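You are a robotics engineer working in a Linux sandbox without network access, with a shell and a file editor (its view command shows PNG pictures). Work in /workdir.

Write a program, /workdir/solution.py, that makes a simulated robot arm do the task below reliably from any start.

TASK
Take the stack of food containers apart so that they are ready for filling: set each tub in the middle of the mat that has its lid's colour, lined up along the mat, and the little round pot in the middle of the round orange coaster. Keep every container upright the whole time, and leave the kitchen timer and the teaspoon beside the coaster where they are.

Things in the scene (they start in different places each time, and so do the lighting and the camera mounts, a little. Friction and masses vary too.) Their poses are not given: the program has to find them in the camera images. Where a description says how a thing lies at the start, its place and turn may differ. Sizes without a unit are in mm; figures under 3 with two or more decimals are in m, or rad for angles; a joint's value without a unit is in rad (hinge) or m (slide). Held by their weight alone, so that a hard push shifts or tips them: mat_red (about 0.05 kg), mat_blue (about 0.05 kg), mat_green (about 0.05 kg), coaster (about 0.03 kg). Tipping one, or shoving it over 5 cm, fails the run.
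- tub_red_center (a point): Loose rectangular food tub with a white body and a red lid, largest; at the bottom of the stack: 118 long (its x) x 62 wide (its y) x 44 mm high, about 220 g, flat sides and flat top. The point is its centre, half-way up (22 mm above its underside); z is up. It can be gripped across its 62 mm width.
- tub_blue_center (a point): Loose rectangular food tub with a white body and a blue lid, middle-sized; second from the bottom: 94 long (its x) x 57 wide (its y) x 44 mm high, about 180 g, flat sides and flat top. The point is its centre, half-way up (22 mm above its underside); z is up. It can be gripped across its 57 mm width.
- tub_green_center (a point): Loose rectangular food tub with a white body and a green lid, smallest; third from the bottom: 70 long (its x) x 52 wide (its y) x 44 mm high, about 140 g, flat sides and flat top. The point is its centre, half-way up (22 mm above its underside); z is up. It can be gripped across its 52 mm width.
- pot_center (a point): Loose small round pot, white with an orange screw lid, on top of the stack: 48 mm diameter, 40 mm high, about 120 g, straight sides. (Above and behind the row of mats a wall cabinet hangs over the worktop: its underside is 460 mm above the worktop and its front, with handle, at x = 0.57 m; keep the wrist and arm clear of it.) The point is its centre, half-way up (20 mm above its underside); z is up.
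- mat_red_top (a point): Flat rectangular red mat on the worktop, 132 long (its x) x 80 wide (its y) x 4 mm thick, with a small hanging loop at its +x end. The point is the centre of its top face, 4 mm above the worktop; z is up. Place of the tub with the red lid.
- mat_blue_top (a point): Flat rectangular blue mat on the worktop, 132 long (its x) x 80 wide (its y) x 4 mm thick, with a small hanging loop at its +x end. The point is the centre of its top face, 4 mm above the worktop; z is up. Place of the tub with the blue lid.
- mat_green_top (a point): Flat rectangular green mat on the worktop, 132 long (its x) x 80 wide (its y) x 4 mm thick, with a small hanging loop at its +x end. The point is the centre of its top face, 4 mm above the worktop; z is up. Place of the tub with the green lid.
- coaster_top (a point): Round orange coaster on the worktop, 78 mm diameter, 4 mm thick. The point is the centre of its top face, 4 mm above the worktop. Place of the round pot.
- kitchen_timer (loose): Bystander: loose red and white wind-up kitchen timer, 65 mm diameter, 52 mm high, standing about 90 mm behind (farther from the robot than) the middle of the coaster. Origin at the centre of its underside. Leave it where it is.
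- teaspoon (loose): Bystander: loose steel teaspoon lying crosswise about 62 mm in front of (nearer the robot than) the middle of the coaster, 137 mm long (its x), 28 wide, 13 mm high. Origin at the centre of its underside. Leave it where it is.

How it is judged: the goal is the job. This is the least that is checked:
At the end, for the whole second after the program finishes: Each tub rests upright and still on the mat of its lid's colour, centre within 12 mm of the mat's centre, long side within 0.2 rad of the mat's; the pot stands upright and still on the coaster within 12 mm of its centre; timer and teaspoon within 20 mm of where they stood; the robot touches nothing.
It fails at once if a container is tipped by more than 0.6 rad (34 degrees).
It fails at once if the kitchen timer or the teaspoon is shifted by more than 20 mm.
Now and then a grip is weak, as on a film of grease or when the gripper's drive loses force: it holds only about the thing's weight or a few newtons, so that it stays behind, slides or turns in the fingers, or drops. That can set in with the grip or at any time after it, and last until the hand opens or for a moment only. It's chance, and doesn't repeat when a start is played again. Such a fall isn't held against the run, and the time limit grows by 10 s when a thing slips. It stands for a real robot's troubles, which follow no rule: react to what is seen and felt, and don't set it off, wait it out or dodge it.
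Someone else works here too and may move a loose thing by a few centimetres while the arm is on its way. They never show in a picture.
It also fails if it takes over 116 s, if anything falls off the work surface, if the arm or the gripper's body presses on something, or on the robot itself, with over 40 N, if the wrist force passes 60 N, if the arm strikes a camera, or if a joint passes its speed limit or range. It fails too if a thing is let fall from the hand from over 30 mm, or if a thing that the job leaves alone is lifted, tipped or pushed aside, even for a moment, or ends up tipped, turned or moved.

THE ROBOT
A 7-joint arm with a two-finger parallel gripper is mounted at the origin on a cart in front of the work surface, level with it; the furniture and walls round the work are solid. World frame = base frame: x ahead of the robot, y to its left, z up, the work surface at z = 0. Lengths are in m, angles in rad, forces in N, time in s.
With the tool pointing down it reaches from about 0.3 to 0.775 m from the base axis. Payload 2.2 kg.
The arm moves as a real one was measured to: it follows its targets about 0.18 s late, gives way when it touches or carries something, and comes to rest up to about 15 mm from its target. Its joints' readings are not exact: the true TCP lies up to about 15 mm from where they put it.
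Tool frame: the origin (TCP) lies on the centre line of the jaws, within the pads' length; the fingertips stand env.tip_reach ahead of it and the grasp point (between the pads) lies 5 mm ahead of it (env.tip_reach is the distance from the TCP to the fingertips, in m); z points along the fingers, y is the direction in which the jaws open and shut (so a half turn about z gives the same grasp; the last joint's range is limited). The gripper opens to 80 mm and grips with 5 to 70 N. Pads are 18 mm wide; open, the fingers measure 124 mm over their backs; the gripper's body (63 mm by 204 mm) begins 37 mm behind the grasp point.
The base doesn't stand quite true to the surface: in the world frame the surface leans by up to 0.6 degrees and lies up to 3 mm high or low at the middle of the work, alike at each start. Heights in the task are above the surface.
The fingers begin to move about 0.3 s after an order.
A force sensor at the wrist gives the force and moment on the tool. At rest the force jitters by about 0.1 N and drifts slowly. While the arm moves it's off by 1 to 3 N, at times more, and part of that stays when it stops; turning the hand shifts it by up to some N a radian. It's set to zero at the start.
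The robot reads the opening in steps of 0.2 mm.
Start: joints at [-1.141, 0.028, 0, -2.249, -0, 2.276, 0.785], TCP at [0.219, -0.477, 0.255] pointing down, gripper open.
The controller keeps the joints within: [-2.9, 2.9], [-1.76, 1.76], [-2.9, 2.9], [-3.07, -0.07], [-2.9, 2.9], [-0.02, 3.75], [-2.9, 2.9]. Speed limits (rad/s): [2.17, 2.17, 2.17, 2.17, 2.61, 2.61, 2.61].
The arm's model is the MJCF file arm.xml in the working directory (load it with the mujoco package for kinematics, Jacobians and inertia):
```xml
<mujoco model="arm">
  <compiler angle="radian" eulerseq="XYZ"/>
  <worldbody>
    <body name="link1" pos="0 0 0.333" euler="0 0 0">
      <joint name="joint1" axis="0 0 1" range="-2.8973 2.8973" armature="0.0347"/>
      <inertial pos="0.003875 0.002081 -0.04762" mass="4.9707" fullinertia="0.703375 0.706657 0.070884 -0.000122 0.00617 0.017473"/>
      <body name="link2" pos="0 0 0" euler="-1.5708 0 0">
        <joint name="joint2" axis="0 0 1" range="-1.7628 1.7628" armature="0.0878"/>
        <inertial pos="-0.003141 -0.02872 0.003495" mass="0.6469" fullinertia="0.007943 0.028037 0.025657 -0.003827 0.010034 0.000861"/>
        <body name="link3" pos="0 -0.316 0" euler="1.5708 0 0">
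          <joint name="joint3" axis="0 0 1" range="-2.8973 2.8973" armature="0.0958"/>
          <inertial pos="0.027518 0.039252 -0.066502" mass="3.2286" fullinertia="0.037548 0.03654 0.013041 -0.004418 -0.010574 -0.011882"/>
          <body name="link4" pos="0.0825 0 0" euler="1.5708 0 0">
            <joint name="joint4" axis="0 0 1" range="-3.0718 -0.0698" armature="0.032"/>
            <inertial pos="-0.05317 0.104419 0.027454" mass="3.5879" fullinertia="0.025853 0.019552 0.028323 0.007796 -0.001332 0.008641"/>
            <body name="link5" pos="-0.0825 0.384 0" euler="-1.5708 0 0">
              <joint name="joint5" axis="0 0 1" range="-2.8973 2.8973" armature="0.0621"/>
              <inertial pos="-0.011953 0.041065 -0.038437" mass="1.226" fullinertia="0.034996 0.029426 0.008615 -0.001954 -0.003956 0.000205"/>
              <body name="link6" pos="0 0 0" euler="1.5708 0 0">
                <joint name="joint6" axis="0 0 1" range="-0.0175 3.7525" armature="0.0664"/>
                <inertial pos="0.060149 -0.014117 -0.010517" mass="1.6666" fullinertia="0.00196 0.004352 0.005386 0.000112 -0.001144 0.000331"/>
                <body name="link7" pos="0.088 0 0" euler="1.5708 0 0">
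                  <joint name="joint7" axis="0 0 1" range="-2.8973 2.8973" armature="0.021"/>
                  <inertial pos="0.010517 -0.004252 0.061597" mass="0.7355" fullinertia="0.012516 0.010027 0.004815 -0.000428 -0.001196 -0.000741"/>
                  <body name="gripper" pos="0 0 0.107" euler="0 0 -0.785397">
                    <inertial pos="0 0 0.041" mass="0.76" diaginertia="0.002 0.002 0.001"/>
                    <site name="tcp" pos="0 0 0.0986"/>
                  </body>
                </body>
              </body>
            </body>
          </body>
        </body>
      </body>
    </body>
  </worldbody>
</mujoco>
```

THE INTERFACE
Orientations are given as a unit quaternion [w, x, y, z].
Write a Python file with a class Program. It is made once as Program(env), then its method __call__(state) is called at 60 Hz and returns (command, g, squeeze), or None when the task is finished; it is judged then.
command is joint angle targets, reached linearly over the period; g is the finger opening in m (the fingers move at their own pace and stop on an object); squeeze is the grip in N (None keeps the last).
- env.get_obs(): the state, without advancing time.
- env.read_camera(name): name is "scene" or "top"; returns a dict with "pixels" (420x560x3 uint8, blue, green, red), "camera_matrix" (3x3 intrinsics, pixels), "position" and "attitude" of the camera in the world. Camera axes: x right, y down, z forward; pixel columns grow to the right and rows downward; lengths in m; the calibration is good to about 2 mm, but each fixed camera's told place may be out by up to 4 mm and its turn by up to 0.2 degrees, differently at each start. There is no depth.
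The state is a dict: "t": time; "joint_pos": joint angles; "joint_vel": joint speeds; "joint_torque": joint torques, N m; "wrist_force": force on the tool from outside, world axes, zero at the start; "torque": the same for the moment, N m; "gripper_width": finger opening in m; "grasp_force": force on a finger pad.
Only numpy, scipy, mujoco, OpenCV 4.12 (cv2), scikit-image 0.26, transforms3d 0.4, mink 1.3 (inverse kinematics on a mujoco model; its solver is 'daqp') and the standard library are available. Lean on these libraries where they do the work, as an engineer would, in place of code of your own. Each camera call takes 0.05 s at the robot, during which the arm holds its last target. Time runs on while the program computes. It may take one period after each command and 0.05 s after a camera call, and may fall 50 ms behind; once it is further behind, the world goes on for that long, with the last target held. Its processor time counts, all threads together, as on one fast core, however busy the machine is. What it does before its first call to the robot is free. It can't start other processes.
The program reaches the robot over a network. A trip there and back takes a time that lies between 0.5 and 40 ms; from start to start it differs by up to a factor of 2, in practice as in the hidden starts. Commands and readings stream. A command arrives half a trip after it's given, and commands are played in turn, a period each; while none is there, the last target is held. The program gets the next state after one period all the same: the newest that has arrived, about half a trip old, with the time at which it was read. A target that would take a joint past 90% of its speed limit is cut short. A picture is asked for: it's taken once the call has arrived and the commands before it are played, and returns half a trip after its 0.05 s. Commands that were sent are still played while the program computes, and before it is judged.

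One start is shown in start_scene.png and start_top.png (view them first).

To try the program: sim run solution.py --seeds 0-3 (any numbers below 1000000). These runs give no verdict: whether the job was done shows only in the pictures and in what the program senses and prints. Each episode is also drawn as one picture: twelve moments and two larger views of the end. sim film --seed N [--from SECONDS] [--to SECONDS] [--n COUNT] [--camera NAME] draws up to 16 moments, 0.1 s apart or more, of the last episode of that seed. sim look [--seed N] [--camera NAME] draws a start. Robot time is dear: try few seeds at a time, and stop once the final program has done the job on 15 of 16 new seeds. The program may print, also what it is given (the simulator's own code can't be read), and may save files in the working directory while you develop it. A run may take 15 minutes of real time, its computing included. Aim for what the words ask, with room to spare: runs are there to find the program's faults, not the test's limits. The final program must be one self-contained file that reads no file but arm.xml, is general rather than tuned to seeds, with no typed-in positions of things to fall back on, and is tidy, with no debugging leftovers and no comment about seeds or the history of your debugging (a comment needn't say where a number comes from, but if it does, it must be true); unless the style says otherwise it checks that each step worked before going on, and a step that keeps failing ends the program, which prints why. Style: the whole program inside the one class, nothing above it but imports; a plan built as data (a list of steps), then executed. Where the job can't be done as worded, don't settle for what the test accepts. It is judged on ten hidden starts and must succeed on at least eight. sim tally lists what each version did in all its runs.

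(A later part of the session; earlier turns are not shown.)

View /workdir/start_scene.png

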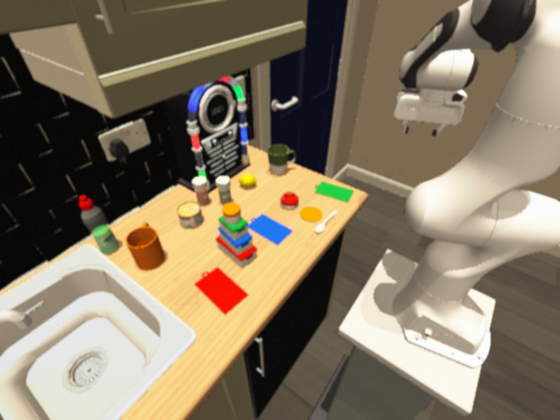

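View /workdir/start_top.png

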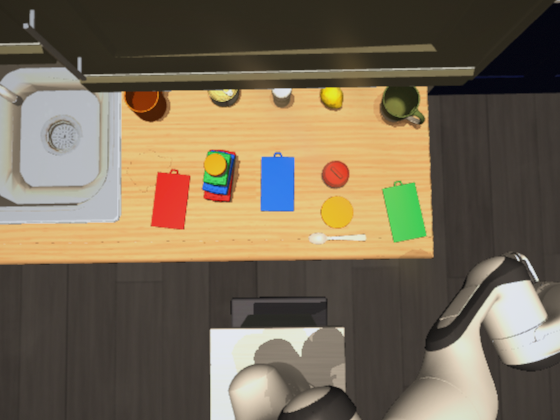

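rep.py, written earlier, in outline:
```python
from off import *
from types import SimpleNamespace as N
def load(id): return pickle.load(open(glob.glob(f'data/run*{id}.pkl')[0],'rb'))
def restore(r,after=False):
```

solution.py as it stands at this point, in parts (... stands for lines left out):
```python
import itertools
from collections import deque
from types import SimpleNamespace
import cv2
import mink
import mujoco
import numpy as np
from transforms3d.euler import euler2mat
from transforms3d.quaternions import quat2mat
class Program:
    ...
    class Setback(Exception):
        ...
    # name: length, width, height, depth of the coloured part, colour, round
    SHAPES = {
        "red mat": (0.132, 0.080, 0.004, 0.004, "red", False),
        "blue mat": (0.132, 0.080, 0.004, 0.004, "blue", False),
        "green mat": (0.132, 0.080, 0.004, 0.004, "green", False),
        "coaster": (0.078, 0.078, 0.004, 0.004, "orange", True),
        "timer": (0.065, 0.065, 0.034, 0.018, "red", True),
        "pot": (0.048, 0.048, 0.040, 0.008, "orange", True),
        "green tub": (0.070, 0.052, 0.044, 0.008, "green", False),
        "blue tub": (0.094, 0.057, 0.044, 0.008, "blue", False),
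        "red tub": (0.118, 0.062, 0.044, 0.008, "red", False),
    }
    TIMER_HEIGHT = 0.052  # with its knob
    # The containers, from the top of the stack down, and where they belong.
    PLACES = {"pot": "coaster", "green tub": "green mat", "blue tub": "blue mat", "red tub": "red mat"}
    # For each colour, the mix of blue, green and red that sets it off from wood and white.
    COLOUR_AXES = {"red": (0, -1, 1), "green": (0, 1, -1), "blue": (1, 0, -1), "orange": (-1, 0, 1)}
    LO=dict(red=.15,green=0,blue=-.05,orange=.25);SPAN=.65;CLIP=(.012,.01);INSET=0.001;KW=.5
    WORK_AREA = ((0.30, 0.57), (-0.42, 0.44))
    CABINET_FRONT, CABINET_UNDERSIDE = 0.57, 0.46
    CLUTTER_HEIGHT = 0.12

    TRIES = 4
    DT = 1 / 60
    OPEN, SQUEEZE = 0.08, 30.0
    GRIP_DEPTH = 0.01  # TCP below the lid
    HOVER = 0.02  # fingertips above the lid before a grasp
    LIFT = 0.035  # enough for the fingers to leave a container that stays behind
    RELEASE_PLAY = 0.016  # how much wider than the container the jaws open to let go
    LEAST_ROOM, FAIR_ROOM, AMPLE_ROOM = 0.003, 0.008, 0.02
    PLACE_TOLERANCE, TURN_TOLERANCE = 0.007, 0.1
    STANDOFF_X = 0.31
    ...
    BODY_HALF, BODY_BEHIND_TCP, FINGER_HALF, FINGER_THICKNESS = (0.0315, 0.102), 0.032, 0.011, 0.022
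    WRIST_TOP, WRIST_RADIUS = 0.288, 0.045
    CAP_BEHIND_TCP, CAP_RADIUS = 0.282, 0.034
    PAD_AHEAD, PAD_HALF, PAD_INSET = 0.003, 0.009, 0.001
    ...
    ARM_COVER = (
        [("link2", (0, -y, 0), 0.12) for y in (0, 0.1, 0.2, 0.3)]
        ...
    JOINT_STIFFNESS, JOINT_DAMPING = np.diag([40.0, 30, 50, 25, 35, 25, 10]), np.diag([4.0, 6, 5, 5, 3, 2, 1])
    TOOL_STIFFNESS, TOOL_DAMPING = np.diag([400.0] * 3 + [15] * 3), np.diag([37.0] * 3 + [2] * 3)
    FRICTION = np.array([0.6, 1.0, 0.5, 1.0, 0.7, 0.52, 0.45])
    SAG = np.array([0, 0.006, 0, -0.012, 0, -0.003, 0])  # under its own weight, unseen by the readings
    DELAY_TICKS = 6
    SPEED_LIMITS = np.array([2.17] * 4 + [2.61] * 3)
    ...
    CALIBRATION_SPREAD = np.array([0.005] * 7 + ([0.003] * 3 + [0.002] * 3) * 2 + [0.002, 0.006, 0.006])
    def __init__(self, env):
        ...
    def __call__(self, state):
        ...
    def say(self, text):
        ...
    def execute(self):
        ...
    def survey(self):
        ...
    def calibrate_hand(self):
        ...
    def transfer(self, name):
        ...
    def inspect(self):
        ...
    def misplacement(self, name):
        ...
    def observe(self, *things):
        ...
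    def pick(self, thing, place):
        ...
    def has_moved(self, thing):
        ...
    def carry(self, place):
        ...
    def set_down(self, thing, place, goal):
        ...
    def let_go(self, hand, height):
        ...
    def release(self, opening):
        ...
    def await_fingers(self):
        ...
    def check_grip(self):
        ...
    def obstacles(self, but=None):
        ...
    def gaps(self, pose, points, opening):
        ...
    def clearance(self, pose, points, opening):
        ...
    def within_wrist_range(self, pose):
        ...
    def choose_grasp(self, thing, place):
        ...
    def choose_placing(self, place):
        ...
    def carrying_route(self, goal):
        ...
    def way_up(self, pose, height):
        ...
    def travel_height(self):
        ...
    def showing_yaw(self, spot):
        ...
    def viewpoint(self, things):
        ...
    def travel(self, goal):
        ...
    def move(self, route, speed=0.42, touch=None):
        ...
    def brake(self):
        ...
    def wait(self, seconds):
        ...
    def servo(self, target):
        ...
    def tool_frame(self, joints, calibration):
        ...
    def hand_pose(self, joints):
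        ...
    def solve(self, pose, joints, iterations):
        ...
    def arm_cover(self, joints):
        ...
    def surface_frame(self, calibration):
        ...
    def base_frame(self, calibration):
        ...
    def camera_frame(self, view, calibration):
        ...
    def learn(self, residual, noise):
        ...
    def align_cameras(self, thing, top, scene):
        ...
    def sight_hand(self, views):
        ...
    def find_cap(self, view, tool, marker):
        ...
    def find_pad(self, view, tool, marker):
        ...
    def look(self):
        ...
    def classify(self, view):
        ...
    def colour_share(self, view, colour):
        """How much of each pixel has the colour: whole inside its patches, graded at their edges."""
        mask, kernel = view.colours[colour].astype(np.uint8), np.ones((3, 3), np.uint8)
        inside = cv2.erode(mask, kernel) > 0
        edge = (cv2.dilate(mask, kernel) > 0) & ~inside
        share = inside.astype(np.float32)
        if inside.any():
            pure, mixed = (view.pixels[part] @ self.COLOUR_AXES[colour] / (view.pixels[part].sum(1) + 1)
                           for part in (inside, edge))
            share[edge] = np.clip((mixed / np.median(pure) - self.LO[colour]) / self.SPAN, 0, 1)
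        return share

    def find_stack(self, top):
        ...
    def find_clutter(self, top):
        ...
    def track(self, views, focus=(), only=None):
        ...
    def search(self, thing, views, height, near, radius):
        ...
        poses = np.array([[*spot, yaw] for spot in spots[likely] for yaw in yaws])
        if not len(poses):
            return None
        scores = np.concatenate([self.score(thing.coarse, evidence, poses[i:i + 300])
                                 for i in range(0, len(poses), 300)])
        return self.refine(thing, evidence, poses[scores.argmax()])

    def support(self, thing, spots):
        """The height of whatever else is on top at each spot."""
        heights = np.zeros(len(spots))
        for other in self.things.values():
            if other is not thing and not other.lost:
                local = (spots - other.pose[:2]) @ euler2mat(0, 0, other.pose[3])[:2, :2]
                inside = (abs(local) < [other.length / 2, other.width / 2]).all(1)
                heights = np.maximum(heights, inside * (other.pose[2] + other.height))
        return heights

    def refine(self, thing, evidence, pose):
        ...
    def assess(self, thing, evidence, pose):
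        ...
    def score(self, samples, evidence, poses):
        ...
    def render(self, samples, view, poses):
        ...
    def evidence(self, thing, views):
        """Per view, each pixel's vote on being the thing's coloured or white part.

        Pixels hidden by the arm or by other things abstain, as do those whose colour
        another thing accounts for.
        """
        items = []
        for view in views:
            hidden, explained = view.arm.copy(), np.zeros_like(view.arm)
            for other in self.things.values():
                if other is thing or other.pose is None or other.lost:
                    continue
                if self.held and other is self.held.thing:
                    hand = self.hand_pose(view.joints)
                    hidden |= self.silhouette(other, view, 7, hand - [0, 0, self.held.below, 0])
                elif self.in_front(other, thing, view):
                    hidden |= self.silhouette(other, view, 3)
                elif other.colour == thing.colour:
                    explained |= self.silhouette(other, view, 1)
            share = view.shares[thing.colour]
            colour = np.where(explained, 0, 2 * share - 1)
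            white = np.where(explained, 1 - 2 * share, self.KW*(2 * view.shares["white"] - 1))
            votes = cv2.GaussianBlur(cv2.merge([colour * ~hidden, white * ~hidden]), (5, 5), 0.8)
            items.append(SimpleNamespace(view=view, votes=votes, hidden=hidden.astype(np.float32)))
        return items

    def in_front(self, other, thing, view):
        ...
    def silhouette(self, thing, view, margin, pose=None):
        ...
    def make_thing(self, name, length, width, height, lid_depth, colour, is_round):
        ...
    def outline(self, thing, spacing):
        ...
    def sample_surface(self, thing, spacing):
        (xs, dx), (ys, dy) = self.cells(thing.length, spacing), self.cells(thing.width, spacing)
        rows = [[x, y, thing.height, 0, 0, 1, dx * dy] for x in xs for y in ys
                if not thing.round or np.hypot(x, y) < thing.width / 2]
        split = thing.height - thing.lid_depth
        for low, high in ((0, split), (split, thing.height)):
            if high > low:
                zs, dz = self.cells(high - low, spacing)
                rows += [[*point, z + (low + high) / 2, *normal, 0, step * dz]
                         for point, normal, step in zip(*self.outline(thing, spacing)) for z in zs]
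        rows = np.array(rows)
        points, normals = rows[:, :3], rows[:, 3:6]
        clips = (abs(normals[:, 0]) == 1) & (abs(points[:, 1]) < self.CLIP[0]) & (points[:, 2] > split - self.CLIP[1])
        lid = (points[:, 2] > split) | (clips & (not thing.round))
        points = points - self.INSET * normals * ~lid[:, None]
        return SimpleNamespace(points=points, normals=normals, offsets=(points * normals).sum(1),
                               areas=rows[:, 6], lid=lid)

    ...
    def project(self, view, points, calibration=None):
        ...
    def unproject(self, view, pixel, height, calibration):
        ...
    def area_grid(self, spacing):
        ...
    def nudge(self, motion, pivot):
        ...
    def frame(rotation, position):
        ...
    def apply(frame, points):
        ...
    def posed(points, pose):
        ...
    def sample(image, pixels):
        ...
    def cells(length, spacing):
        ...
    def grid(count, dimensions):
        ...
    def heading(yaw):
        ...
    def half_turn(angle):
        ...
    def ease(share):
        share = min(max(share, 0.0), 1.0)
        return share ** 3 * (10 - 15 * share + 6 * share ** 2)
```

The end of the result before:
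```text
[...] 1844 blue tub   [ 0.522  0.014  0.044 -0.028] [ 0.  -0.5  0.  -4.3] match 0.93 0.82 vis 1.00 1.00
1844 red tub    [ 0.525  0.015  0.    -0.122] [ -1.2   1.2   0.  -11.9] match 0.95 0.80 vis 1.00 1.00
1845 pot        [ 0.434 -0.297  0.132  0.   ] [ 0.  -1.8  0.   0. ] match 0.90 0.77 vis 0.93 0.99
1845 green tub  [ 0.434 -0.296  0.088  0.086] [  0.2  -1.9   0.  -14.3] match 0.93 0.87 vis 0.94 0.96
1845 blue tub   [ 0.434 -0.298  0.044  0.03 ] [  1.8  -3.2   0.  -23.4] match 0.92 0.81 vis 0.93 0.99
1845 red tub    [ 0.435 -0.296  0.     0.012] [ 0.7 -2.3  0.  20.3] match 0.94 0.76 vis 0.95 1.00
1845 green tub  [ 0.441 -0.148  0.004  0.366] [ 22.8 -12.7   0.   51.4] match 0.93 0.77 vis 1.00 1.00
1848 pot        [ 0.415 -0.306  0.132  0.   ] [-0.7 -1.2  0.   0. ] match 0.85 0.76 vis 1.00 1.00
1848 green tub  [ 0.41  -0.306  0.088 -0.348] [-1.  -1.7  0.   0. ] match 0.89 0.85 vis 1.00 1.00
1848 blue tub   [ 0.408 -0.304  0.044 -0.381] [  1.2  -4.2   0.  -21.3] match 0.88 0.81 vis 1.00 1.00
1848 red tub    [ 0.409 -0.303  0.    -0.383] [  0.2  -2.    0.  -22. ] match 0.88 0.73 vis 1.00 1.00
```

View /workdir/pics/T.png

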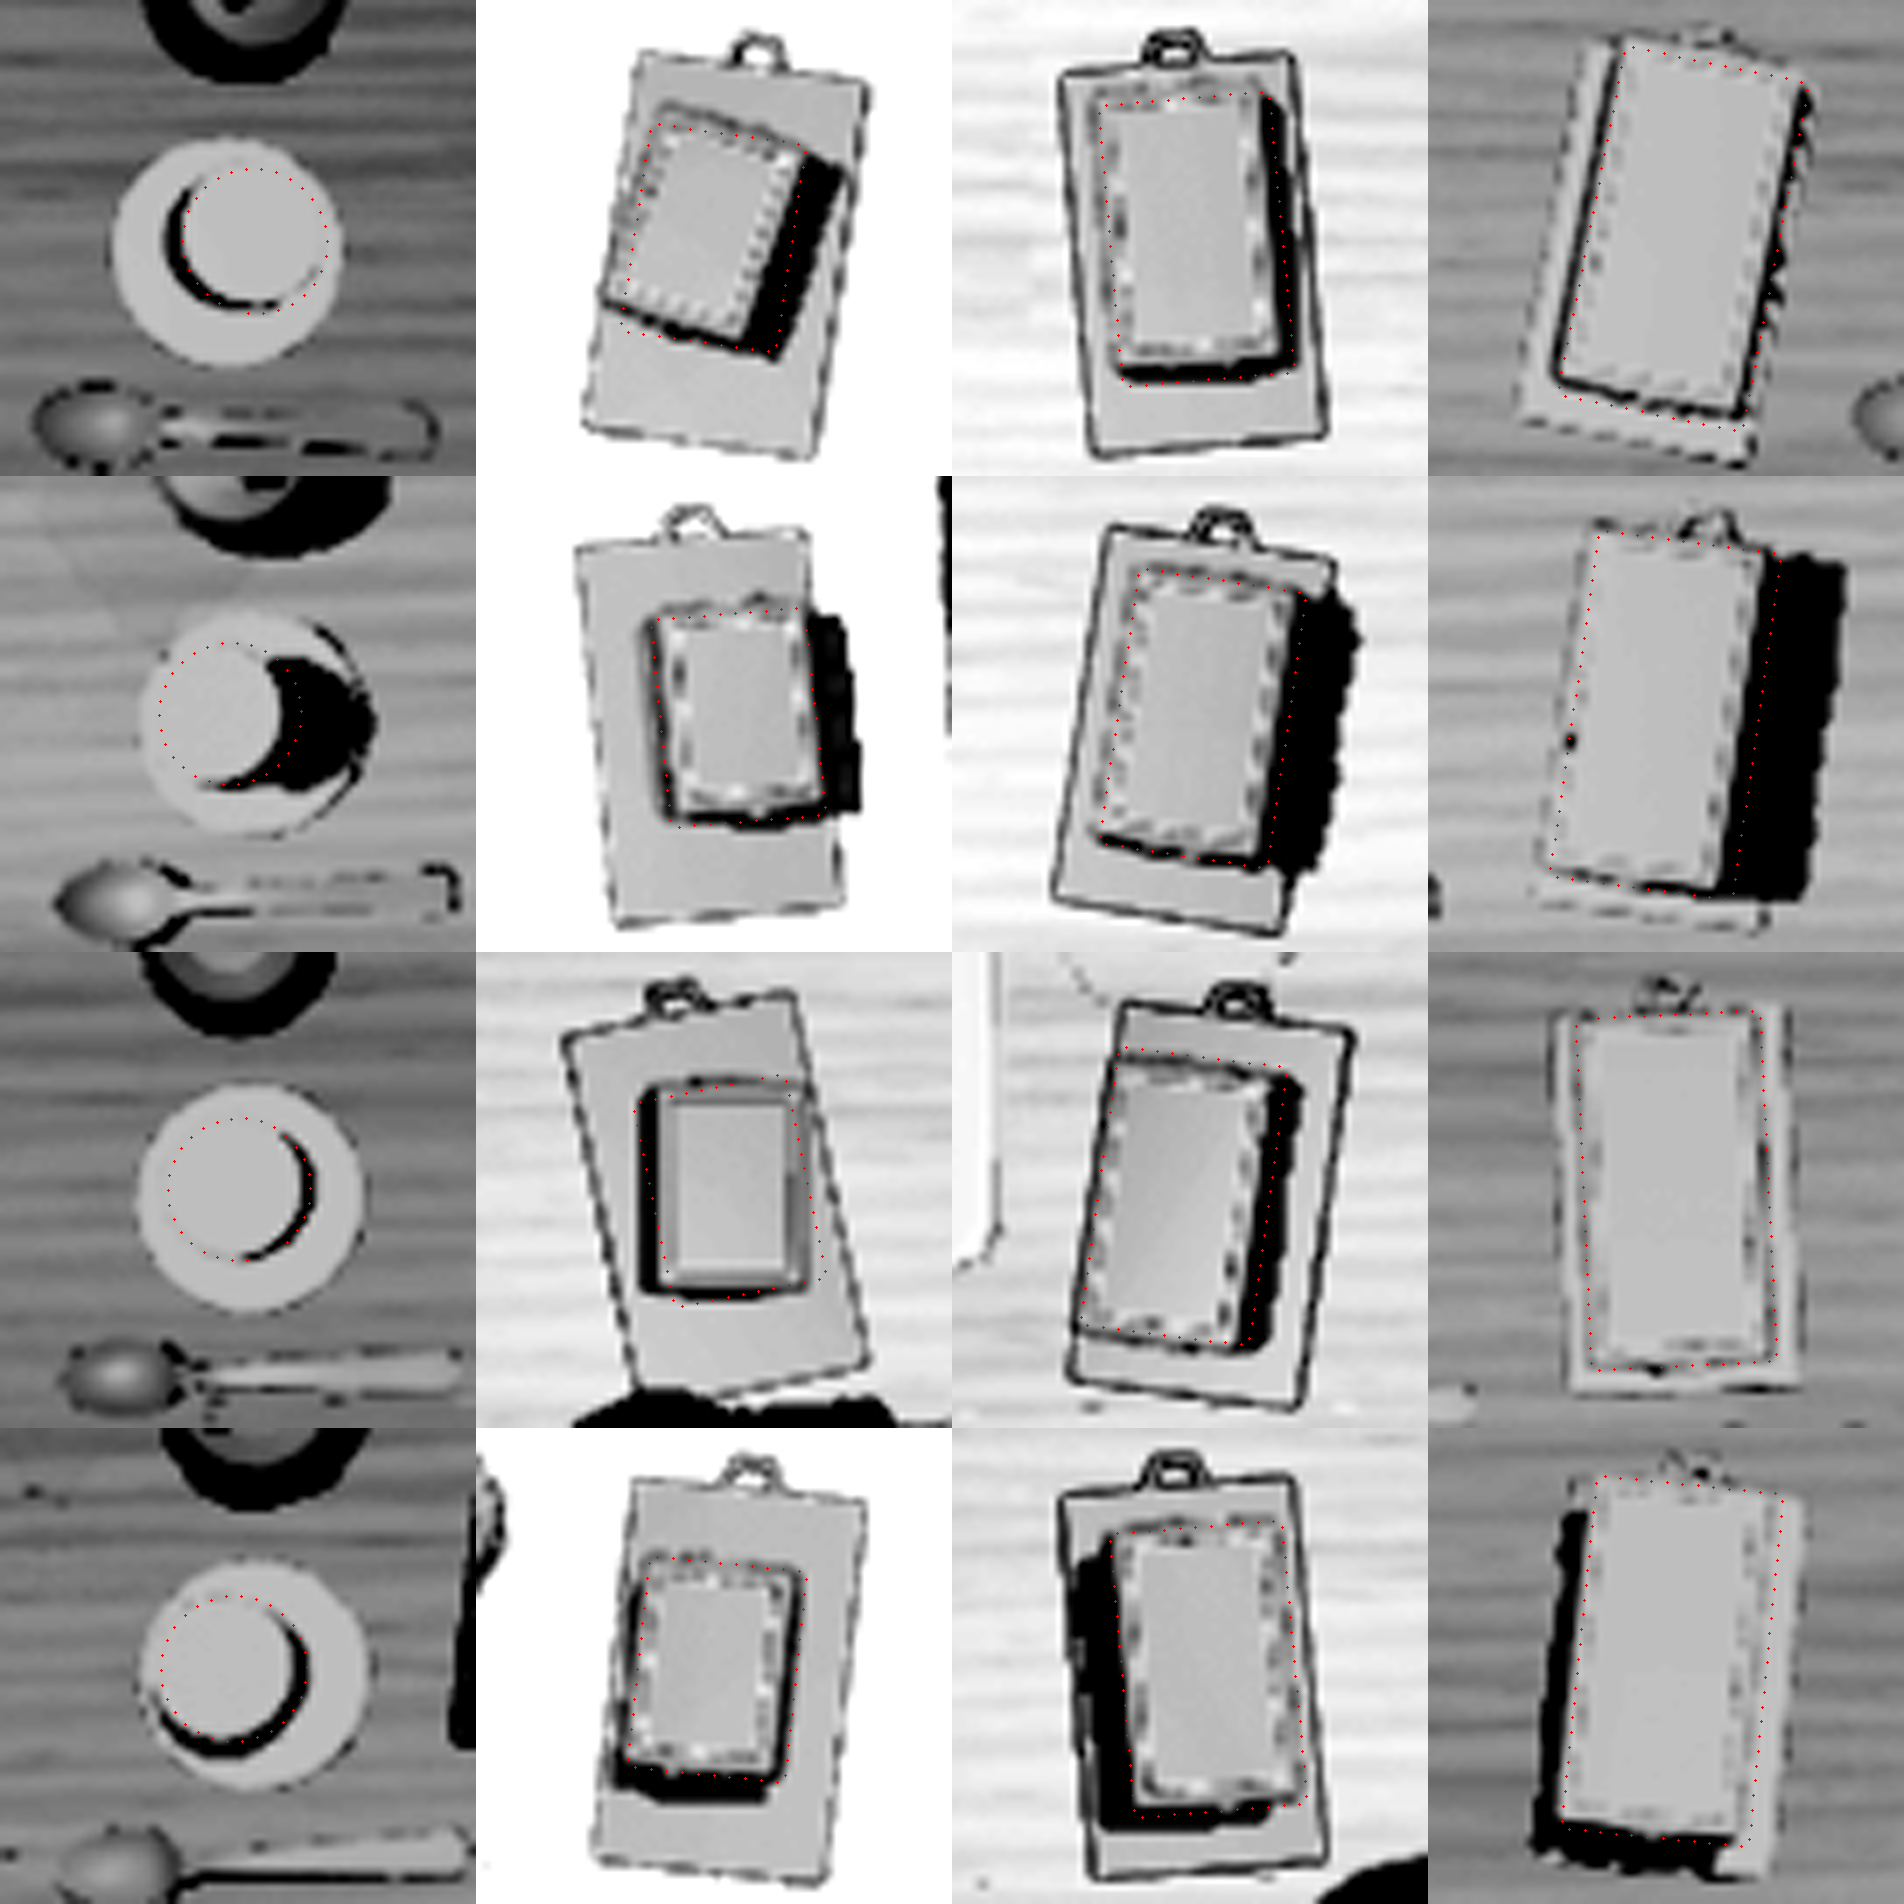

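```bash
cd /workdir; cat > calh.py <<'E'
from rep import *
for id in sys.argv[1:]:
  rec,log=load(id);print(id)
  for r in rec[1:]:
    P,V=restore(r);top,sc=V;q=top.joints;tool=P.tool_frame(q,P.calibration)
    side=-np.sign((P.scene_position-tool[:3,3])@tool[:3,1]);cap=np.array([0,0,-P.CAP_BEHIND_TCP]);pad=np.array([0,side*(sc.opening/2+P.PAD_INSET),P.PAD_AHEAD])
    o=[]
    for v,mk,fn in((top,cap,P.find_cap),(sc,pad,P.find_pad)):
        px=fn(v,tool,mk);o.append(None if px is None else (px-P.project(v,P.apply(tool,mk))).round(2))
    print('%5.1f'%r['state']['t'],P.hand_pose(q).round(2),bool(r['held']),*o,(P.calibration[:7]*1e3).round(1),(P.calibration[7:13]*1e3).round(1))
E
python calh.py 1843 1844
```

```text
1843
  3.1 [ 0.34 -0.04  0.2  -0.58] False [-0.4  0.4] [ 0.85 -0.3 ] [ 0.2  0.3  0.2 -0.3  0.1 -0.1  0. ] [ 2.1  0.7  0.1  0.3 -1.3 -0. ]
  4.3 [ 0.31  0.18  0.2  -0.5 ] False [ 0.  -0.4] [0.45 0.17] [ 0.4  0.5  2.  -1.7 -1.4 -1.4  0. ] [ 1.7  0.7  0.9 -0.2 -1.1 -0.1]
  5.7 [0.46 0.3  0.2  0.02] False [-0.3  0.1] [0.19 0.91] [ 0.7  0.9  1.7 -2.1 -0.3 -2.3  0.2] [ 1.9  1.1  1.  -0.3 -1.  -0.5]
 12.0 [ 0.44 -0.28  0.07 -0.  ] True [ 0.9 -0.6] None [ 1.   2.9  2.7 -1.1  0.7 -2.   0.1] [ 1.8  0.8  1.2 -0.4 -0.7 -0.7]
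 17.2 [0.31 0.18 0.17 0.  ] False [-0.1 -0.4] None [ 0.5  1.6  3.9  0.3  0.8 -4.1  0.3] [ 1.8  0.8  1.2 -1.  -0.8 -0.6]
 18.7 [ 0.46  0.3   0.16 -0.35] False [-0.2  0. ] [0.79 2.38] [ 0.5  1.7  3.7  0.6  1.1 -4.7  0.4] [ 1.7  1.   1.  -1.1 -0.8 -0.7]
 23.0 [ 0.52  0.16  0.08 -0.3 ] True [-0.2 -0.1] None [ 0.7  1.6  3.5  0.7  1.3 -4.9  0.4] [ 1.7  0.9  1.1 -1.  -0.8 -0.6]
 27.1 [ 0.31  0.18  0.12 -0.31] False [ 0.  -0.4] [-0.1   0.56] [ 0.9  1.2  3.4  0.6  1.3 -5.2  0.4] [ 1.7  0.9  1.1 -0.9 -0.8 -0.6]
 28.4 [ 0.45  0.3   0.12 -0.39] False [-0.5 -0.3] None [ 1.1  0.9  3.3  1.4  1.3 -5.9  0.7] [ 1.7  0.9  0.3 -0.9 -0.8 -0.8]
 33.5 [ 0.48 -0.01  0.07  0.09] True [-0.2 -0.1] None [ 1.2  0.4  3.1  1.3  1.7 -6.5  0.7] [ 1.7  0.7  0.5 -0.6 -0.8 -0.8]
 37.7 [0.31 0.18 0.12 0.09] False [-0.1 -0.3] None [ 1.3  0.2  3.1  1.2  1.6 -6.6  0.7] [ 1.8  0.7  0.4 -0.6 -0.8 -0.8]
 39.2 [ 0.45  0.3   0.08 -0.37] False [-0.3 -0.2] None [ 1.3  0.2  2.9  1.5  1.7 -6.9  0.7] [ 1.7  0.8  0.2 -0.7 -0.8 -0.8]
 45.3 [ 0.44 -0.15  0.07 -0.2 ] True [-0.2  0.1] None [ 1.4 -0.2  2.8  1.4  1.9 -7.4  0.8] [ 1.7  0.7  0.2 -0.5 -0.8 -0.8]
 49.1 [ 0.31 -0.24  0.12 -0.19] False [-0.5  0.4] [-0.52 -0.23] [ 1.4 -0.3  2.8  1.2  1.9 -7.2  0.8] [ 1.8  0.7  0.2 -0.5 -0.8 -0.8]
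 51.1 [ 0.31  0.12  0.12 -0.2 ] False [ 0.1 -0.2] None [ 1.5 -1.1  2.7  0.5  2.2 -6.7  0.4] [ 1.7  0.9 -0.  -0.5 -1.  -1.2]
 52.7 [ 0.52  0.17  0.08 -0.33] False [0.1 0.4] None [ 1.6 -1.1  2.6  0.6  2.3 -6.9  0.4] [ 1.7  0.9 -0.1 -0.5 -1.  -1.2]
 56.2 [ 0.52  0.16  0.07 -0.14] True [-0.1  0. ] None [ 1.7 -0.7  2.5  0.8  2.2 -6.6  0.4] [ 1.7  0.9 -0.2 -0.6 -1.  -1.2]
 61.3 [ 0.31 -0.24  0.13 -0.13] False [-0.3  0.3] None [ 1.8 -0.7  2.5  0.8  2.3 -6.6  0.4] [ 1.7  0.9 -0.1 -0.6 -1.  -1.2]
1844
  3.0 [ 0.34 -0.04  0.2  -0.58] False [-0.6 -0.3] [-0.26 -0.03] [ 1.6  2.1  1.6 -2.   0.5 -0.5  0. ] [ 1.3 -0.1  1.2  0.1 -0.9 -0.5]
  3.7 [ 0.31  0.    0.21 -0.5 ] False [0. 0.] [ 0.29 -0.34] [ 1.5  2.4  1.7 -1.3 -0.4 -0.7  0. ] [ 1.6  0.5  1.2  0.3 -0.8 -0.6]
  5.1 [ 0.52  0.01  0.2  -0.3 ] False [-0.1 -0.3] [-0.17  0.16] [ 1.3  2.8  2.2 -1.4 -1.  -1.   0. ] [ 1.5  0.5  1.5  0.1 -0.8 -0.6]
 10.2 [ 0.46  0.28  0.07 -0.35] True [-0.6 -0.5] None [ 1.3  3.   2.5 -1.  -0.5 -1.3  0.1] [ 1.6  0.4  1.9  0.2 -0.7 -0.6]
 14.8 [ 0.31  0.    0.17 -0.35] False [ 0.2 -0.2] [ 0.08 -0.08] [ 1.1  2.1  1.9 -0.2  0.9 -3.5  0.3] [ 1.4  0.5  2.4  0.7 -0.7 -0.7]
 16.3 [ 0.52  0.01  0.16 -0.1 ] False [-0.1  0.1] None [ 1.2  2.2  2.1  0.   1.  -3.8  0.3] [ 1.4  0.4  2.3  0.7 -0.7 -0.7]
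 21.3 [ 0.41 -0.29  0.07  0.05] True [-0.5 -0.3] None [ 1.4  2.2  2.  -0.   1.  -3.8  0.3] [ 1.4  0.4  2.3  0.7 -0.7 -0.6]
 25.7 [ 0.31 -0.    0.12  0.05] False [ 0.2 -0.4] None [ 1.9  1.5  1.7 -1.3  0.1 -3.3  0.3] [ 1.7 -0.1  2.   1.  -0.9 -0.5]
 27.2 [ 0.52  0.01  0.12 -0.03] False [ 0.  -0.2] None [ 2.   1.5  1.8 -0.7  0.2 -3.8  0.3] [ 1.6 -0.1  1.5  0.9 -1.  -0.5]
 31.2 [ 0.44 -0.08  0.07 -0.18] True [ 0.2 -0.7] None [ 2.   1.3  1.8 -0.8  0.3 -3.9  0.3] [ 1.6 -0.1  1.6  0.9 -1.  -0.5]
 35.0 [ 0.31 -0.    0.13 -0.17] False [ 0.  -0.2] [0.27 0.18] [ 1.9  0.6  2.1 -0.5  0.  -4.8  0.4] [ 1.5 -0.1  1.2  0.8 -1.2 -0.5]
 36.6 [ 0.53  0.01  0.08 -0.13] False [ 0.1 -0.4] None [ 2.   0.7  2.1 -0.5  0.3 -5.3  0.5] [ 1.4 -0.1  1.2  0.8 -1.2 -0.5]
 40.5 [ 0.45  0.13  0.07 -0.17] True [-0.2 -0.4] None [ 1.9  0.2  2.2 -0.7  0.3 -5.6  0.6] [ 1.4 -0.   1.2  0.7 -1.3 -0.5]
 46.4 [ 0.22 -0.45  0.12 -0.16] False None None [ 1.8 -0.1  2.  -0.5  0.7 -6.2  0.6] [ 1.4  0.   1.2  0.8 -1.3 -0.6]
```

```bash
cd /workdir; cat > batch.py <<'E'
from rep import *
import mujoco
from scipy.optimize import least_squares
runs=[]
def signs(log,t):
    T=np.array([l[0]['t'] for l in log]);Q=np.array([l[0]['joint_pos'] for l in log])[T<=t];b=Q[0].copy()
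    for q in Q: b=np.clip(b,q-.001,q+.001)
    return (Q[-1]-b)/.001
def add(P,V,obs,log,t,load):
    top,sc=V;q=top.joints;P.data.qpos[:]=q;mujoco.mj_forward(P.model,P.data);g=P.data.qfrc_bias.copy()
    J=np.zeros((3,7));mujoco.mj_jacSite(P.model,P.data,J,None,0);g+=J[2]*load
    tool=P.tool_frame(q,P.calibration);b=signs(log,t)
    side=-np.sign((P.scene_position-tool[:3,3])@tool[:3,1]);cap=np.array([0,0,-P.CAP_BEHIND_TCP]);pad=np.array([0,side*(sc.opening/2+P.PAD_INSET),P.PAD_AHEAD])
    px=P.find_cap(top,tool,cap)
    if px is not None: obs.append(('cap',top,q,g,px,0,b))
    px=P.find_pad(sc,tool,pad)
    if px is not None: obs.append(('pad',sc,q,g,px,side,b))
def start(d):
    env=Env(d);P=Program(env);sh=P.sight_hand;P.sight_hand=lambda v:0
    for _ in P.survey(): pass
    return env,P
for f in sorted(glob.glob('data/cal*.pkl')):
    rec,log=pickle.load(open(f,'rb'));env,P=start(rec[0]);obs=[]
    for d in rec:
        q=d['obs']['joint_pos'];P.data.qpos[:]=q;mujoco.mj_forward(P.model,P.data);g=P.data.qfrc_bias.copy()
        if d['tag']=='touch': obs.append(('touch',None,q,g,None,0,signs(log,d['obs']['t'])));continue
        env.d=d;P.state=d['obs'];add(P,P.look(),obs,log,d['obs']['t'],0)
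    runs.append((P,obs,P.calibration.copy(),np.linalg.cholesky(P.covariance),f))
from transforms3d.quaternions import mat2quat
W={'pot':1.2,'green tub':1.4,'blue tub':1.8,'red tub':2.2}
for f in sorted(glob.glob('data/run*.pkl'))[-8:]:
    rec,log=pickle.load(open(f,'rb'));r=rec[0]
    env,P=start(dict(obs=r['state'],**{v['name']:dict(pixels=v['pixels'],camera_matrix=v['matrix'],position=v['frame'][:3,3],attitude=mat2quat(v['frame'][:3,:3])) for v in r['views']}));obs=[]
    for r in rec: add(*restore(r),obs,log,r['state']['t'],W[r['held']['thing']] if r['held'] else 0)
    runs.append((P,obs,P.calibration.copy(),np.linalg.cholesky(P.covariance),f))
names='caph padz pady capr captan padx c12 c34 c567 b1 b2 b3 b4 b5 b6 m1 m2 m3 m4 m5 m6'.split()
x0=np.r_[.282,.003,.001,0,0,0,np.zeros(15)];sg=np.r_[.01,.005,.003,.003,.003,.003,[1e-3]*3,[2e-3]*6,[5e-3]*6];n=len(x0)
Program.SAG=np.zeros(7)
def one(k,sh,z,show=False):
    P,obs,c0,L,f=runs[k];c=c0+L@z[:22];out=[z]
    if show: print(f,'joints',(c[:7]*1e3).round(1),'top',(c[7:13]*1e3).round(1),'surf',(c[19:]*1e3).round(1),'chi',(z@z).round(1))
    for kind,v,q,g,px,side,b in obs:
        T=P.tool_frame(q-g*sh[[6,6,7,7,8,8,8]]-b*np.r_[sh[9:15],0]+np.r_[sh[15:21],0],c)
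        if kind=='touch': r=np.array([(P.apply(T,np.array([0,0,.0136]))[2]-.004)/.001])
        elif kind=='cap':
            rad=np.array([np.cos(q[0]),np.sin(q[0]),0]);r=(P.project(v,P.apply(T,np.array([0,0,-sh[0]]))+sh[3]*rad+sh[4]*np.cross([0,0,1],rad),c)-px)/.2
        else: r=(P.project(v,P.apply(T,np.array([sh[5],side*(v.opening/2+sh[2]),sh[1]])),c)-px)/.25
        out.append(r)
        if show and (abs(r).max()>1.8): print('   ',kind,T[:3,3].round(2),'yaw %.2f'%(q[0]-q[6]+.785),r.round(1))
    return np.concatenate(out)
def res(x,mask): return np.concatenate([x[:n]]+[one(k,x0+sg*mask*x[:n],x[n+22*k:n+22*k+22]) for k in range(len(runs))])
def jac(x,mask):
    f=res(x,mask);J=np.zeros((len(f),len(x)))
    for i in range(n): J[:,i]=(res(x+1e-3*np.eye(len(x))[i],mask)-f)/1e-3
    o=n;sh=x0+sg*mask*x[:n]
    for k in range(len(runs)):
        z=x[n+22*k:n+22*k+22];f0=one(k,sh,z)
        for i in range(22): J[o:o+len(f0),n+22*k+i]=(one(k,sh,z+1e-3*np.eye(22)[i])-f0)/1e-3
        o+=len(f0)
    return J
for nm,mask in(('const',[1]*6+[0]*9+[1]*6),('grav',[1]*9+[0]*6+[1]*6),('grav+back',[1]*21)):
    mask=np.array(mask);r=least_squares(res,np.zeros(n+22*len(runs)),jac,args=(mask,),loss='soft_l1',f_scale=2,max_nfev=8)
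    sh=x0+sg*mask*r.x[:n];sd=np.sqrt(np.diag(np.linalg.inv(r.jac.T@r.jac)))[:n]*sg
    print(nm,round(2*r.cost),len(r.fun),' '.join('%s=%.2f(%.2f)'%(a,b*1e3,c*1e3) for a,b,c,m in zip(names,sh,sd,mask) if m))
for k in range(len(runs)): one(k,sh,r.x[n+22*k:n+22*k+22],True)
E
OMP_NUM_THREADS=1 python batch.py
```

```text
const 200 411 caph=281.15(1.22) padz=5.66(0.96) pady=3.89(0.75) capr=-1.91(0.96) captan=-2.34(0.64) padx=-1.29(0.81) m1=-0.40(2.45) m2=5.17(2.22) m3=9.00(2.77) m4=-4.69(2.67) m5=0.22(3.85) m6=-11.39(4.57)
grav 200 411 caph=280.81(1.51) padz=3.46(1.23) pady=2.12(0.91) capr=0.60(1.22) captan=-2.17(0.65) padx=-0.84(0.85) c12=0.14(0.06) c34=0.35(0.16) c567=0.42(0.98) m1=2.03(2.52) m2=0.75(3.15) m3=5.61(2.79) m4=-5.04(3.36) m5=-0.44(4.09) m6=-3.98(4.25)
grav+back 199 411 caph=280.56(1.52) padz=3.65(1.25) pady=2.15(0.92) capr=0.70(1.21) captan=-2.16(0.66) padx=-0.87(0.85) c12=0.16(0.06) c34=0.38(0.16) c567=0.38(0.97) b1=0.07(0.13) b2=-0.53(0.36) b3=-0.09(0.20) b4=0.11(0.18) b5=-0.01(2.00) b6=-0.04(0.64) m1=1.99(2.54) m2=0.43(3.20) m3=5.72(2.84) m4=-4.61(3.34) m5=-0.31(4.08) m6=-3.49(4.20)
data/cal1687.pkl joints [ 0.8 -0.2  0.7 -1.7  0.9  1.  -0.1] top [-1.7  2.4 -0.1  1.4  0.4 -0.3] surf [ 0.2 -0.4 -0.8] chi 1.3
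data/cal1688.pkl joints [ 0.5 -0.4  1.8 -0.1 -0.2 -0.8  0. ] top [ 0.3 -1.5 -0.7 -1.5  0.3 -0.1] surf [0.3 4.3 0.1] chi 0.7
data/cal1689.pkl joints [ 0.5  2.5  0.8  1.  -1.2 -2.1  0.1] top [ 1.1  0.1  1.   0.3 -0.9 -0.8] surf [-0.8  2.3 -0.8] chi 1.9
    cap [ 0.41 -0.28  0.08] yaw -0.63 [-2.1  2.2]
    cap [ 0.4  -0.28  0.08] yaw -0.64 [-2.   1.1]
    cap [ 0.4  -0.28  0.08] yaw 0.00 [ 2.2 -1.4]
data/run215316_1843.pkl joints [-0.6 -0.7  0.6 -1.4  0.1 -2.6  0.2] top [ 1.8  1.2  0.2 -0.4 -0.8 -0.9] surf [ 0.4  0.3 -0.2] chi 1.5
    pad [ 0.34 -0.04  0.21] yaw -0.58 [0.2 2. ]
    pad [0.31 0.18 0.21] yaw -0.50 [0.5 1.8]
    cap [ 0.45 -0.28  0.07] yaw -0.00 [-4.5  1.6]
    pad [0.46 0.31 0.17] yaw -0.35 [-2.7 -6.6]
data/run215316_1844.pkl joints [-0.2  0.5 -0.4 -1.2 -1.2 -2.7  0.4] top [ 1.5  0.6  1.3  0.8 -0.9 -0.9] surf [ 0.5 -0.2 -0.4] chi 1.7
    cap [ 0.45 -0.07  0.07] yaw -0.18 [-0.5  1.9]
data/run215316_1845.pkl joints [ 0.6  0.1  0.7  0.6 -0.   1.7 -0.3] top [ 0.1 -2.  -1.1 -0.7  0.2 -0.2] surf [0.7 2.7 0. ] chi 0.7
    cap [ 0.31 -0.3   0.21] yaw -0.50 [-2.   0.9]
    cap [ 0.31 -0.3   0.17] yaw -0.18 [ 2.9 -1.2]
    cap [ 0.31 -0.3   0.12] yaw 0.19 [ 3.7 -0.6]
    cap [ 0.44 -0.3   0.12] yaw 0.03 [-3.8  1.7]
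    cap [ 0.31 -0.3   0.12] yaw -0.14 [ 2.6 -1.6]
    cap [ 0.44 -0.3   0.08] yaw 0.01 [ 2.7 -3. ]
data/run215316_1848.pkl joints [ 0.4 -1.4  1.4 -1.8  1.2  2.  -0.2] top [-1.7  2.6  0.1  1.2  0.3 -0.5] surf [-0.3 -0.8 -0.2] chi 1.8
```

```bash
cd /workdir; python - <<'E'
s=open('solution.py').read()
def rep(a,b):
    global s
    assert s.count(a)==1,(a,s.count(a)); s=s.replace(a,b)
def between(a,b,new):
    global s
    i=s.index(a);j=s.index(b,i); s=s[:i]+new+s[j:]
between("    # For each colour, the mix","    WORK_AREA =",'''    CLIP_HALF_WIDTH, CLIP_DEPTH = 0.012, 0.01  # the lids' clips, at the tubs' ends
    BODY_INSET = 0.002  # of a white body under its lid
    # colour: the mix of blue, green and red that sets it off, and how much of it wood and white show
    COLOUR_AXES = {"red": ((0, -1, 1), 0.15), "green": ((0, 1, -1), 0.0),
                   "blue": ((1, 0, -1), -0.05), "orange": ((-1, 0, 1), 0.25)}
''')
between("            pure, mixed =","        return share",'''            axis, floor = self.COLOUR_AXES[colour]
            pure, mixed = (view.pixels[part] @ axis / (view.pixels[part].sum(1) + 1) for part in (inside, edge))
            share[edge] = np.clip((mixed / np.median(pure) - floor) / 0.65, 0, 1)
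''')
rep('self.KW*(2 * view.shares["white"] - 1)','2 * view.shares["white"] - 1')
between("        clips = (abs","        return SimpleNamespace(points",'''        clips = (abs(normals[:, 0]) == 1) & (abs(points[:, 1]) < self.CLIP_HALF_WIDTH) & (not thing.round)
        lid = points[:, 2] > split - clips * self.CLIP_DEPTH
        points = points - self.BODY_INSET * normals * ~lid[:, None]
''')
for k in('0.040, 0.008','0.044, 0.008'): s=s.replace(k,k[:-5]+'0.010')
rep('''    def support(''','''    def edge_yaw(self, thing, top, pose):
        """A tub's yaw from the direction of the faint edges of its lid, seen from above.

        On a mat of the lid's colour these are a far better guide than the coloured patch.
        """
        mat = self.things[self.PLACES[thing.name]]
        mat_edge = self.silhouette(mat, top, 5) & (cv2.erode(np.uint8(self.silhouette(mat, top, 1)), np.ones((5, 5))) == 0)
        region = self.silhouette(thing, top, 3, pose) & ~mat_edge & ~top.arm
        shade = cv2.GaussianBlur(np.log(top.pixels.sum(2, dtype=np.float32) + 30), (0, 0), 1.0)
        slopes = (cv2.Scharr(shade, -1, 1, 0) + 1j * cv2.Scharr(shade, -1, 0, 1))[region] / 32
        ends = self.project(top, self.posed(np.array([[0, 0, thing.height], [0.01, 0, thing.height]]), pose))
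        angles = np.angle(slopes / complex(*(ends[1] - ends[0])))
        weights = np.minimum(abs(slopes), self.CAPG) ** 2
        turn = np.angle(weights @ np.exp(4j * angles)) / 4
        for _ in range(3):
            turn = np.angle(weights * np.exp(self.KAP * np.cos(4 * (angles - turn))) @ np.exp(4j * angles)) / 4
        return pose[3] - turn
    CAPG=.04;KAP=1

    def support(''')
open('solution.py','w').write(s)
s=open('batch.py').read()
rep("    for r in rec: add(*restore(r),obs,log,r['state']['t'],W[r['held']['thing']] if r['held'] else 0)\n","""    for r in rec: add(*restore(r),obs,log,r['state']['t'],W[r['held']['thing']] if r['held'] else 0)
    ins=[r for r in rec if len(r.get('focus',[]))==4]
    if ins:
      Q,V=restore(ins[0],True);H=np.array([l[5] for l in log],int);up=np.where(np.diff(H)>0)[0];dn=np.where(np.diff(H)<0)[0]
      for a,b_ in zip(up,dn):
        if log[b_][0]['t']>ins[0]['state']['t'] or log[b_][0]['gripper_width']<.04: continue
        nm=[r for r in rec if r['held'] and r['state']['t']>log[a][0]['t']][0];t=Q.things[nm['held']['thing']];f0=Q.refine(t,Q.evidence(t,V),t.pose).pose
        if np.linalg.norm(Q.hand_pose(log[b_][0]['joint_pos'])[:2]-f0[:2])>.012 or any(r['held'] and r['held']['thing']==t.name and log[b_][0]['t']<r['state']['t']<ins[0]['state']['t'] for r in rec): continue
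        qs=[log[i][0]['joint_pos'] for i in(a,b_+10)];gs=[]
        for q in qs: P.data.qpos[:]=q;mujoco.mj_forward(P.model,P.data);gs.append(P.data.qfrc_bias.copy())
        obs.append(('place',None,qs[1],gs[1],(f0,nm['poses'][t.name][0],qs[0],gs[0]),0,np.zeros(7)))
""")
rep("        elif kind=='cap':","""        elif kind=='place':
            T0=P.tool_frame(px[2]-px[3]*sh[[6,6,7,7,8,8,8]]+np.r_[sh[15:21],0],c)
            r=np.array([(px[0][:2]-T[:2,3])@T[:2,1],(px[0][:2]-T[:2,3])@T[:2,0]-(px[1][:2]-T0[:2,3])@T0[:2,0]])/.0012
        elif kind=='cap':""")
rep("(abs(r).max()>1.8)","(abs(r).max()>2.5 or kind=='place')")
rep(",('grav+back',[1]*21))",")")
open('batch.py','w').write(s)
E
OMP_NUM_THREADS=1 python batch.py
cat > yaw.py <<'E'
from rep import *
R=[r for f in sorted(glob.glob('data/run*.pkl')) for r in pickle.load(open(f,'rb'))[0] if len(r.get('focus',[]))==4]
for r in R:
  P,V=restore(r,True);o=[]
  for n,p in list(P.PLACES.items())[1:]:
    t=P.things[n];f=P.refine(t,P.evidence(t,V),t.pose).pose;y=[f[3]]
    for P.CAPG,P.KAP in((.02,0),(.04,0),(.1,0),(.04,1),(.04,2)): y.append(P.edge_yaw(t,V[0],f))
    o.append(P.half_turn(np.array(y)-P.things[p].pose[3]).round(2))
  print(*o)
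E
python yaw.py
```

```text
const 244 443 caph=280.97(1.21) padz=5.16(0.95) pady=3.51(0.63) capr=-0.36(0.91) captan=-2.04(0.51) padx=-1.09(0.75) m1=1.55(2.30) m2=4.64(2.20) m3=6.51(2.30) m4=-7.99(2.62) m5=1.23(3.74) m6=-5.05(3.84)
grav 201 443 caph=280.60(1.45) padz=4.82(1.14) pady=3.12(0.70) capr=-0.07(1.13) captan=-2.25(0.53) padx=-1.08(0.75) c12=0.13(0.05) c34=0.11(0.14) c567=0.51(0.99) m1=0.87(2.32) m2=1.04(2.92) m3=7.41(2.35) m4=-6.58(3.15) m5=0.41(3.87) m6=-5.18(4.38)
data/cal1687.pkl joints [ 1.1  0.2  0.5 -1.6  1.1  0.7 -0.2] top [-2.   2.2 -0.3  1.3  0.1 -0.1] surf [-0.2  0.4 -0.8] chi 2.0
data/cal1688.pkl joints [ 0.7 -0.8  1.6 -0.5 -0.  -1.6  0. ] top [ 0.3 -1.4 -1.1 -1.7  0.1 -0.3] surf [0.  4.6 0.1] chi 0.9
data/cal1689.pkl joints [ 0.6  1.8  0.7  0.4 -1.2 -1.9 -0. ] top [ 1.2  0.1  0.6  0.3 -1.  -0.9] surf [-1.2  3.5 -1.7] chi 3.0
data/run215316_1843.pkl joints [-1.3 -0.6  1.2 -1.1 -0.  -2.6  0.1] top [ 1.9  1.4 -0.7 -0.5 -0.7 -1.3] surf [ 0.6  0.4 -0. ] chi 2.2
    cap [ 0.45 -0.28  0.07] yaw -0.00 [-4.   1.4]
    pad [0.46 0.31 0.17] yaw -0.35 [-2.4 -6.1]
    place [ 0.45 -0.28  0.04] yaw -0.00 [ 0.4 -0.4]
    place [0.52 0.17 0.04] yaw -0.30 [-0.3  0.6]
    place [ 0.49 -0.01  0.04] yaw 0.09 [-0.1  0. ]
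    place [ 0.45 -0.15  0.04] yaw -0.20 [0.1 0.6]
data/run215316_1844.pkl joints [-0.8  0.4  0.3 -0.8 -1.6 -2.4  0.8] top [ 1.6  0.1  0.3  1.2 -0.8 -1. ] surf [ 0.8 -0.1  1.8] chi 2.6
    place [0.46 0.29 0.03] yaw -0.35 [-0.8 -1. ]
    place [ 0.41 -0.29  0.04] yaw 0.05 [ 1.1 -0.3]
    place [ 0.45 -0.07  0.04] yaw -0.18 [-0.3 -0.6]
    place [0.45 0.13 0.04] yaw -0.16 [ 0.2 -0.2]
data/run215316_1845.pkl joints [ 1.5  1.1 -0.4 -0.3 -0.   0.5 -0.6] top [-0.1 -1.3 -1.  -1.3 -0.2 -0.3] surf [0.7 3.9 1.2] chi 1.2
    cap [ 0.31 -0.3   0.17] yaw -0.18 [ 3.3 -1.3]
    cap [ 0.31 -0.3   0.12] yaw 0.19 [ 3.3 -0.8]
    cap [ 0.44 -0.3   0.12] yaw 0.03 [-3.7  1.5]
    cap [ 0.31 -0.3   0.13] yaw -0.14 [ 2.8 -1.6]
    cap [ 0.44 -0.3   0.08] yaw 0.01 [ 2.6 -3.2]
    place [0.43 0.15 0.04] yaw -0.17 [ 0.9 -0.1]
    place [ 0.44 -0.14  0.04] yaw 0.18 [ 0.3 -0.4]
    place [0.43 0.3  0.04] yaw -0.14 [ 1.  -0.4]
    place [0.44 0.01 0.04] yaw 0.04 [ 0.7 -0.2]
data/run215316_1848.pkl joints [-0.8 -1.2  2.9 -2.4  2.2  2.2 -0.2] top [-1.6  2.6 -0.1  1.1  0.3 -0.5] surf [-0.6  0.2  0.1] chi 2.9
    place [0.42 0.26 0.03] yaw -0.35 [ 0.4 -0.2]
    place [0.45 0.15 0.04] yaw -0.12 [-0.3  0.6]
    place [ 0.43 -0.14  0.04] yaw 0.06 [-0.  -1.3]
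    place [0.52 0.01 0.04] yaw -0.12 [-1.1 -0.5]
[-0.17 -0.15 -0.15 -0.15 -0.15 -0.15] [-0.02 -0.01 -0.01 -0.02 -0.01 -0.01] [-0.01  0.02  0.03  0.01  0.02  0.02]
[-0.01  0.01  0.01  0.01  0.01  0.02] [-0.03 -0.01 -0.01 -0.02 -0.01 -0.01] [-0.02  0.03  0.04  0.01  0.03  0.02]
[ 0.02 -0.01 -0.02 -0.01 -0.    0.  ] [-0.03  0.01  0.01  0.    0.01  0.  ] [0.01 0.02 0.02 0.01 0.02 0.02]
[ 0.11 -0.05 -0.06 -0.03 -0.07 -0.07] [-0.01  0.02  0.03  0.03  0.03  0.03] [ 0.01  0.   -0.01 -0.01 -0.01 -0.01]
[-0.19 -0.2  -0.19 -0.2  -0.2  -0.2 ] [-0.01  0.03  0.03  0.03  0.03  0.03] [ 0.01  0.   -0.01 -0.01 -0.01 -0.01]
[-0.01  0.03  0.02  0.    0.02  0.03] [ 0.03 -0.02 -0.02 -0.01 -0.03 -0.03] [ 0.   -0.01 -0.02 -0.02 -0.01 -0.01]
```

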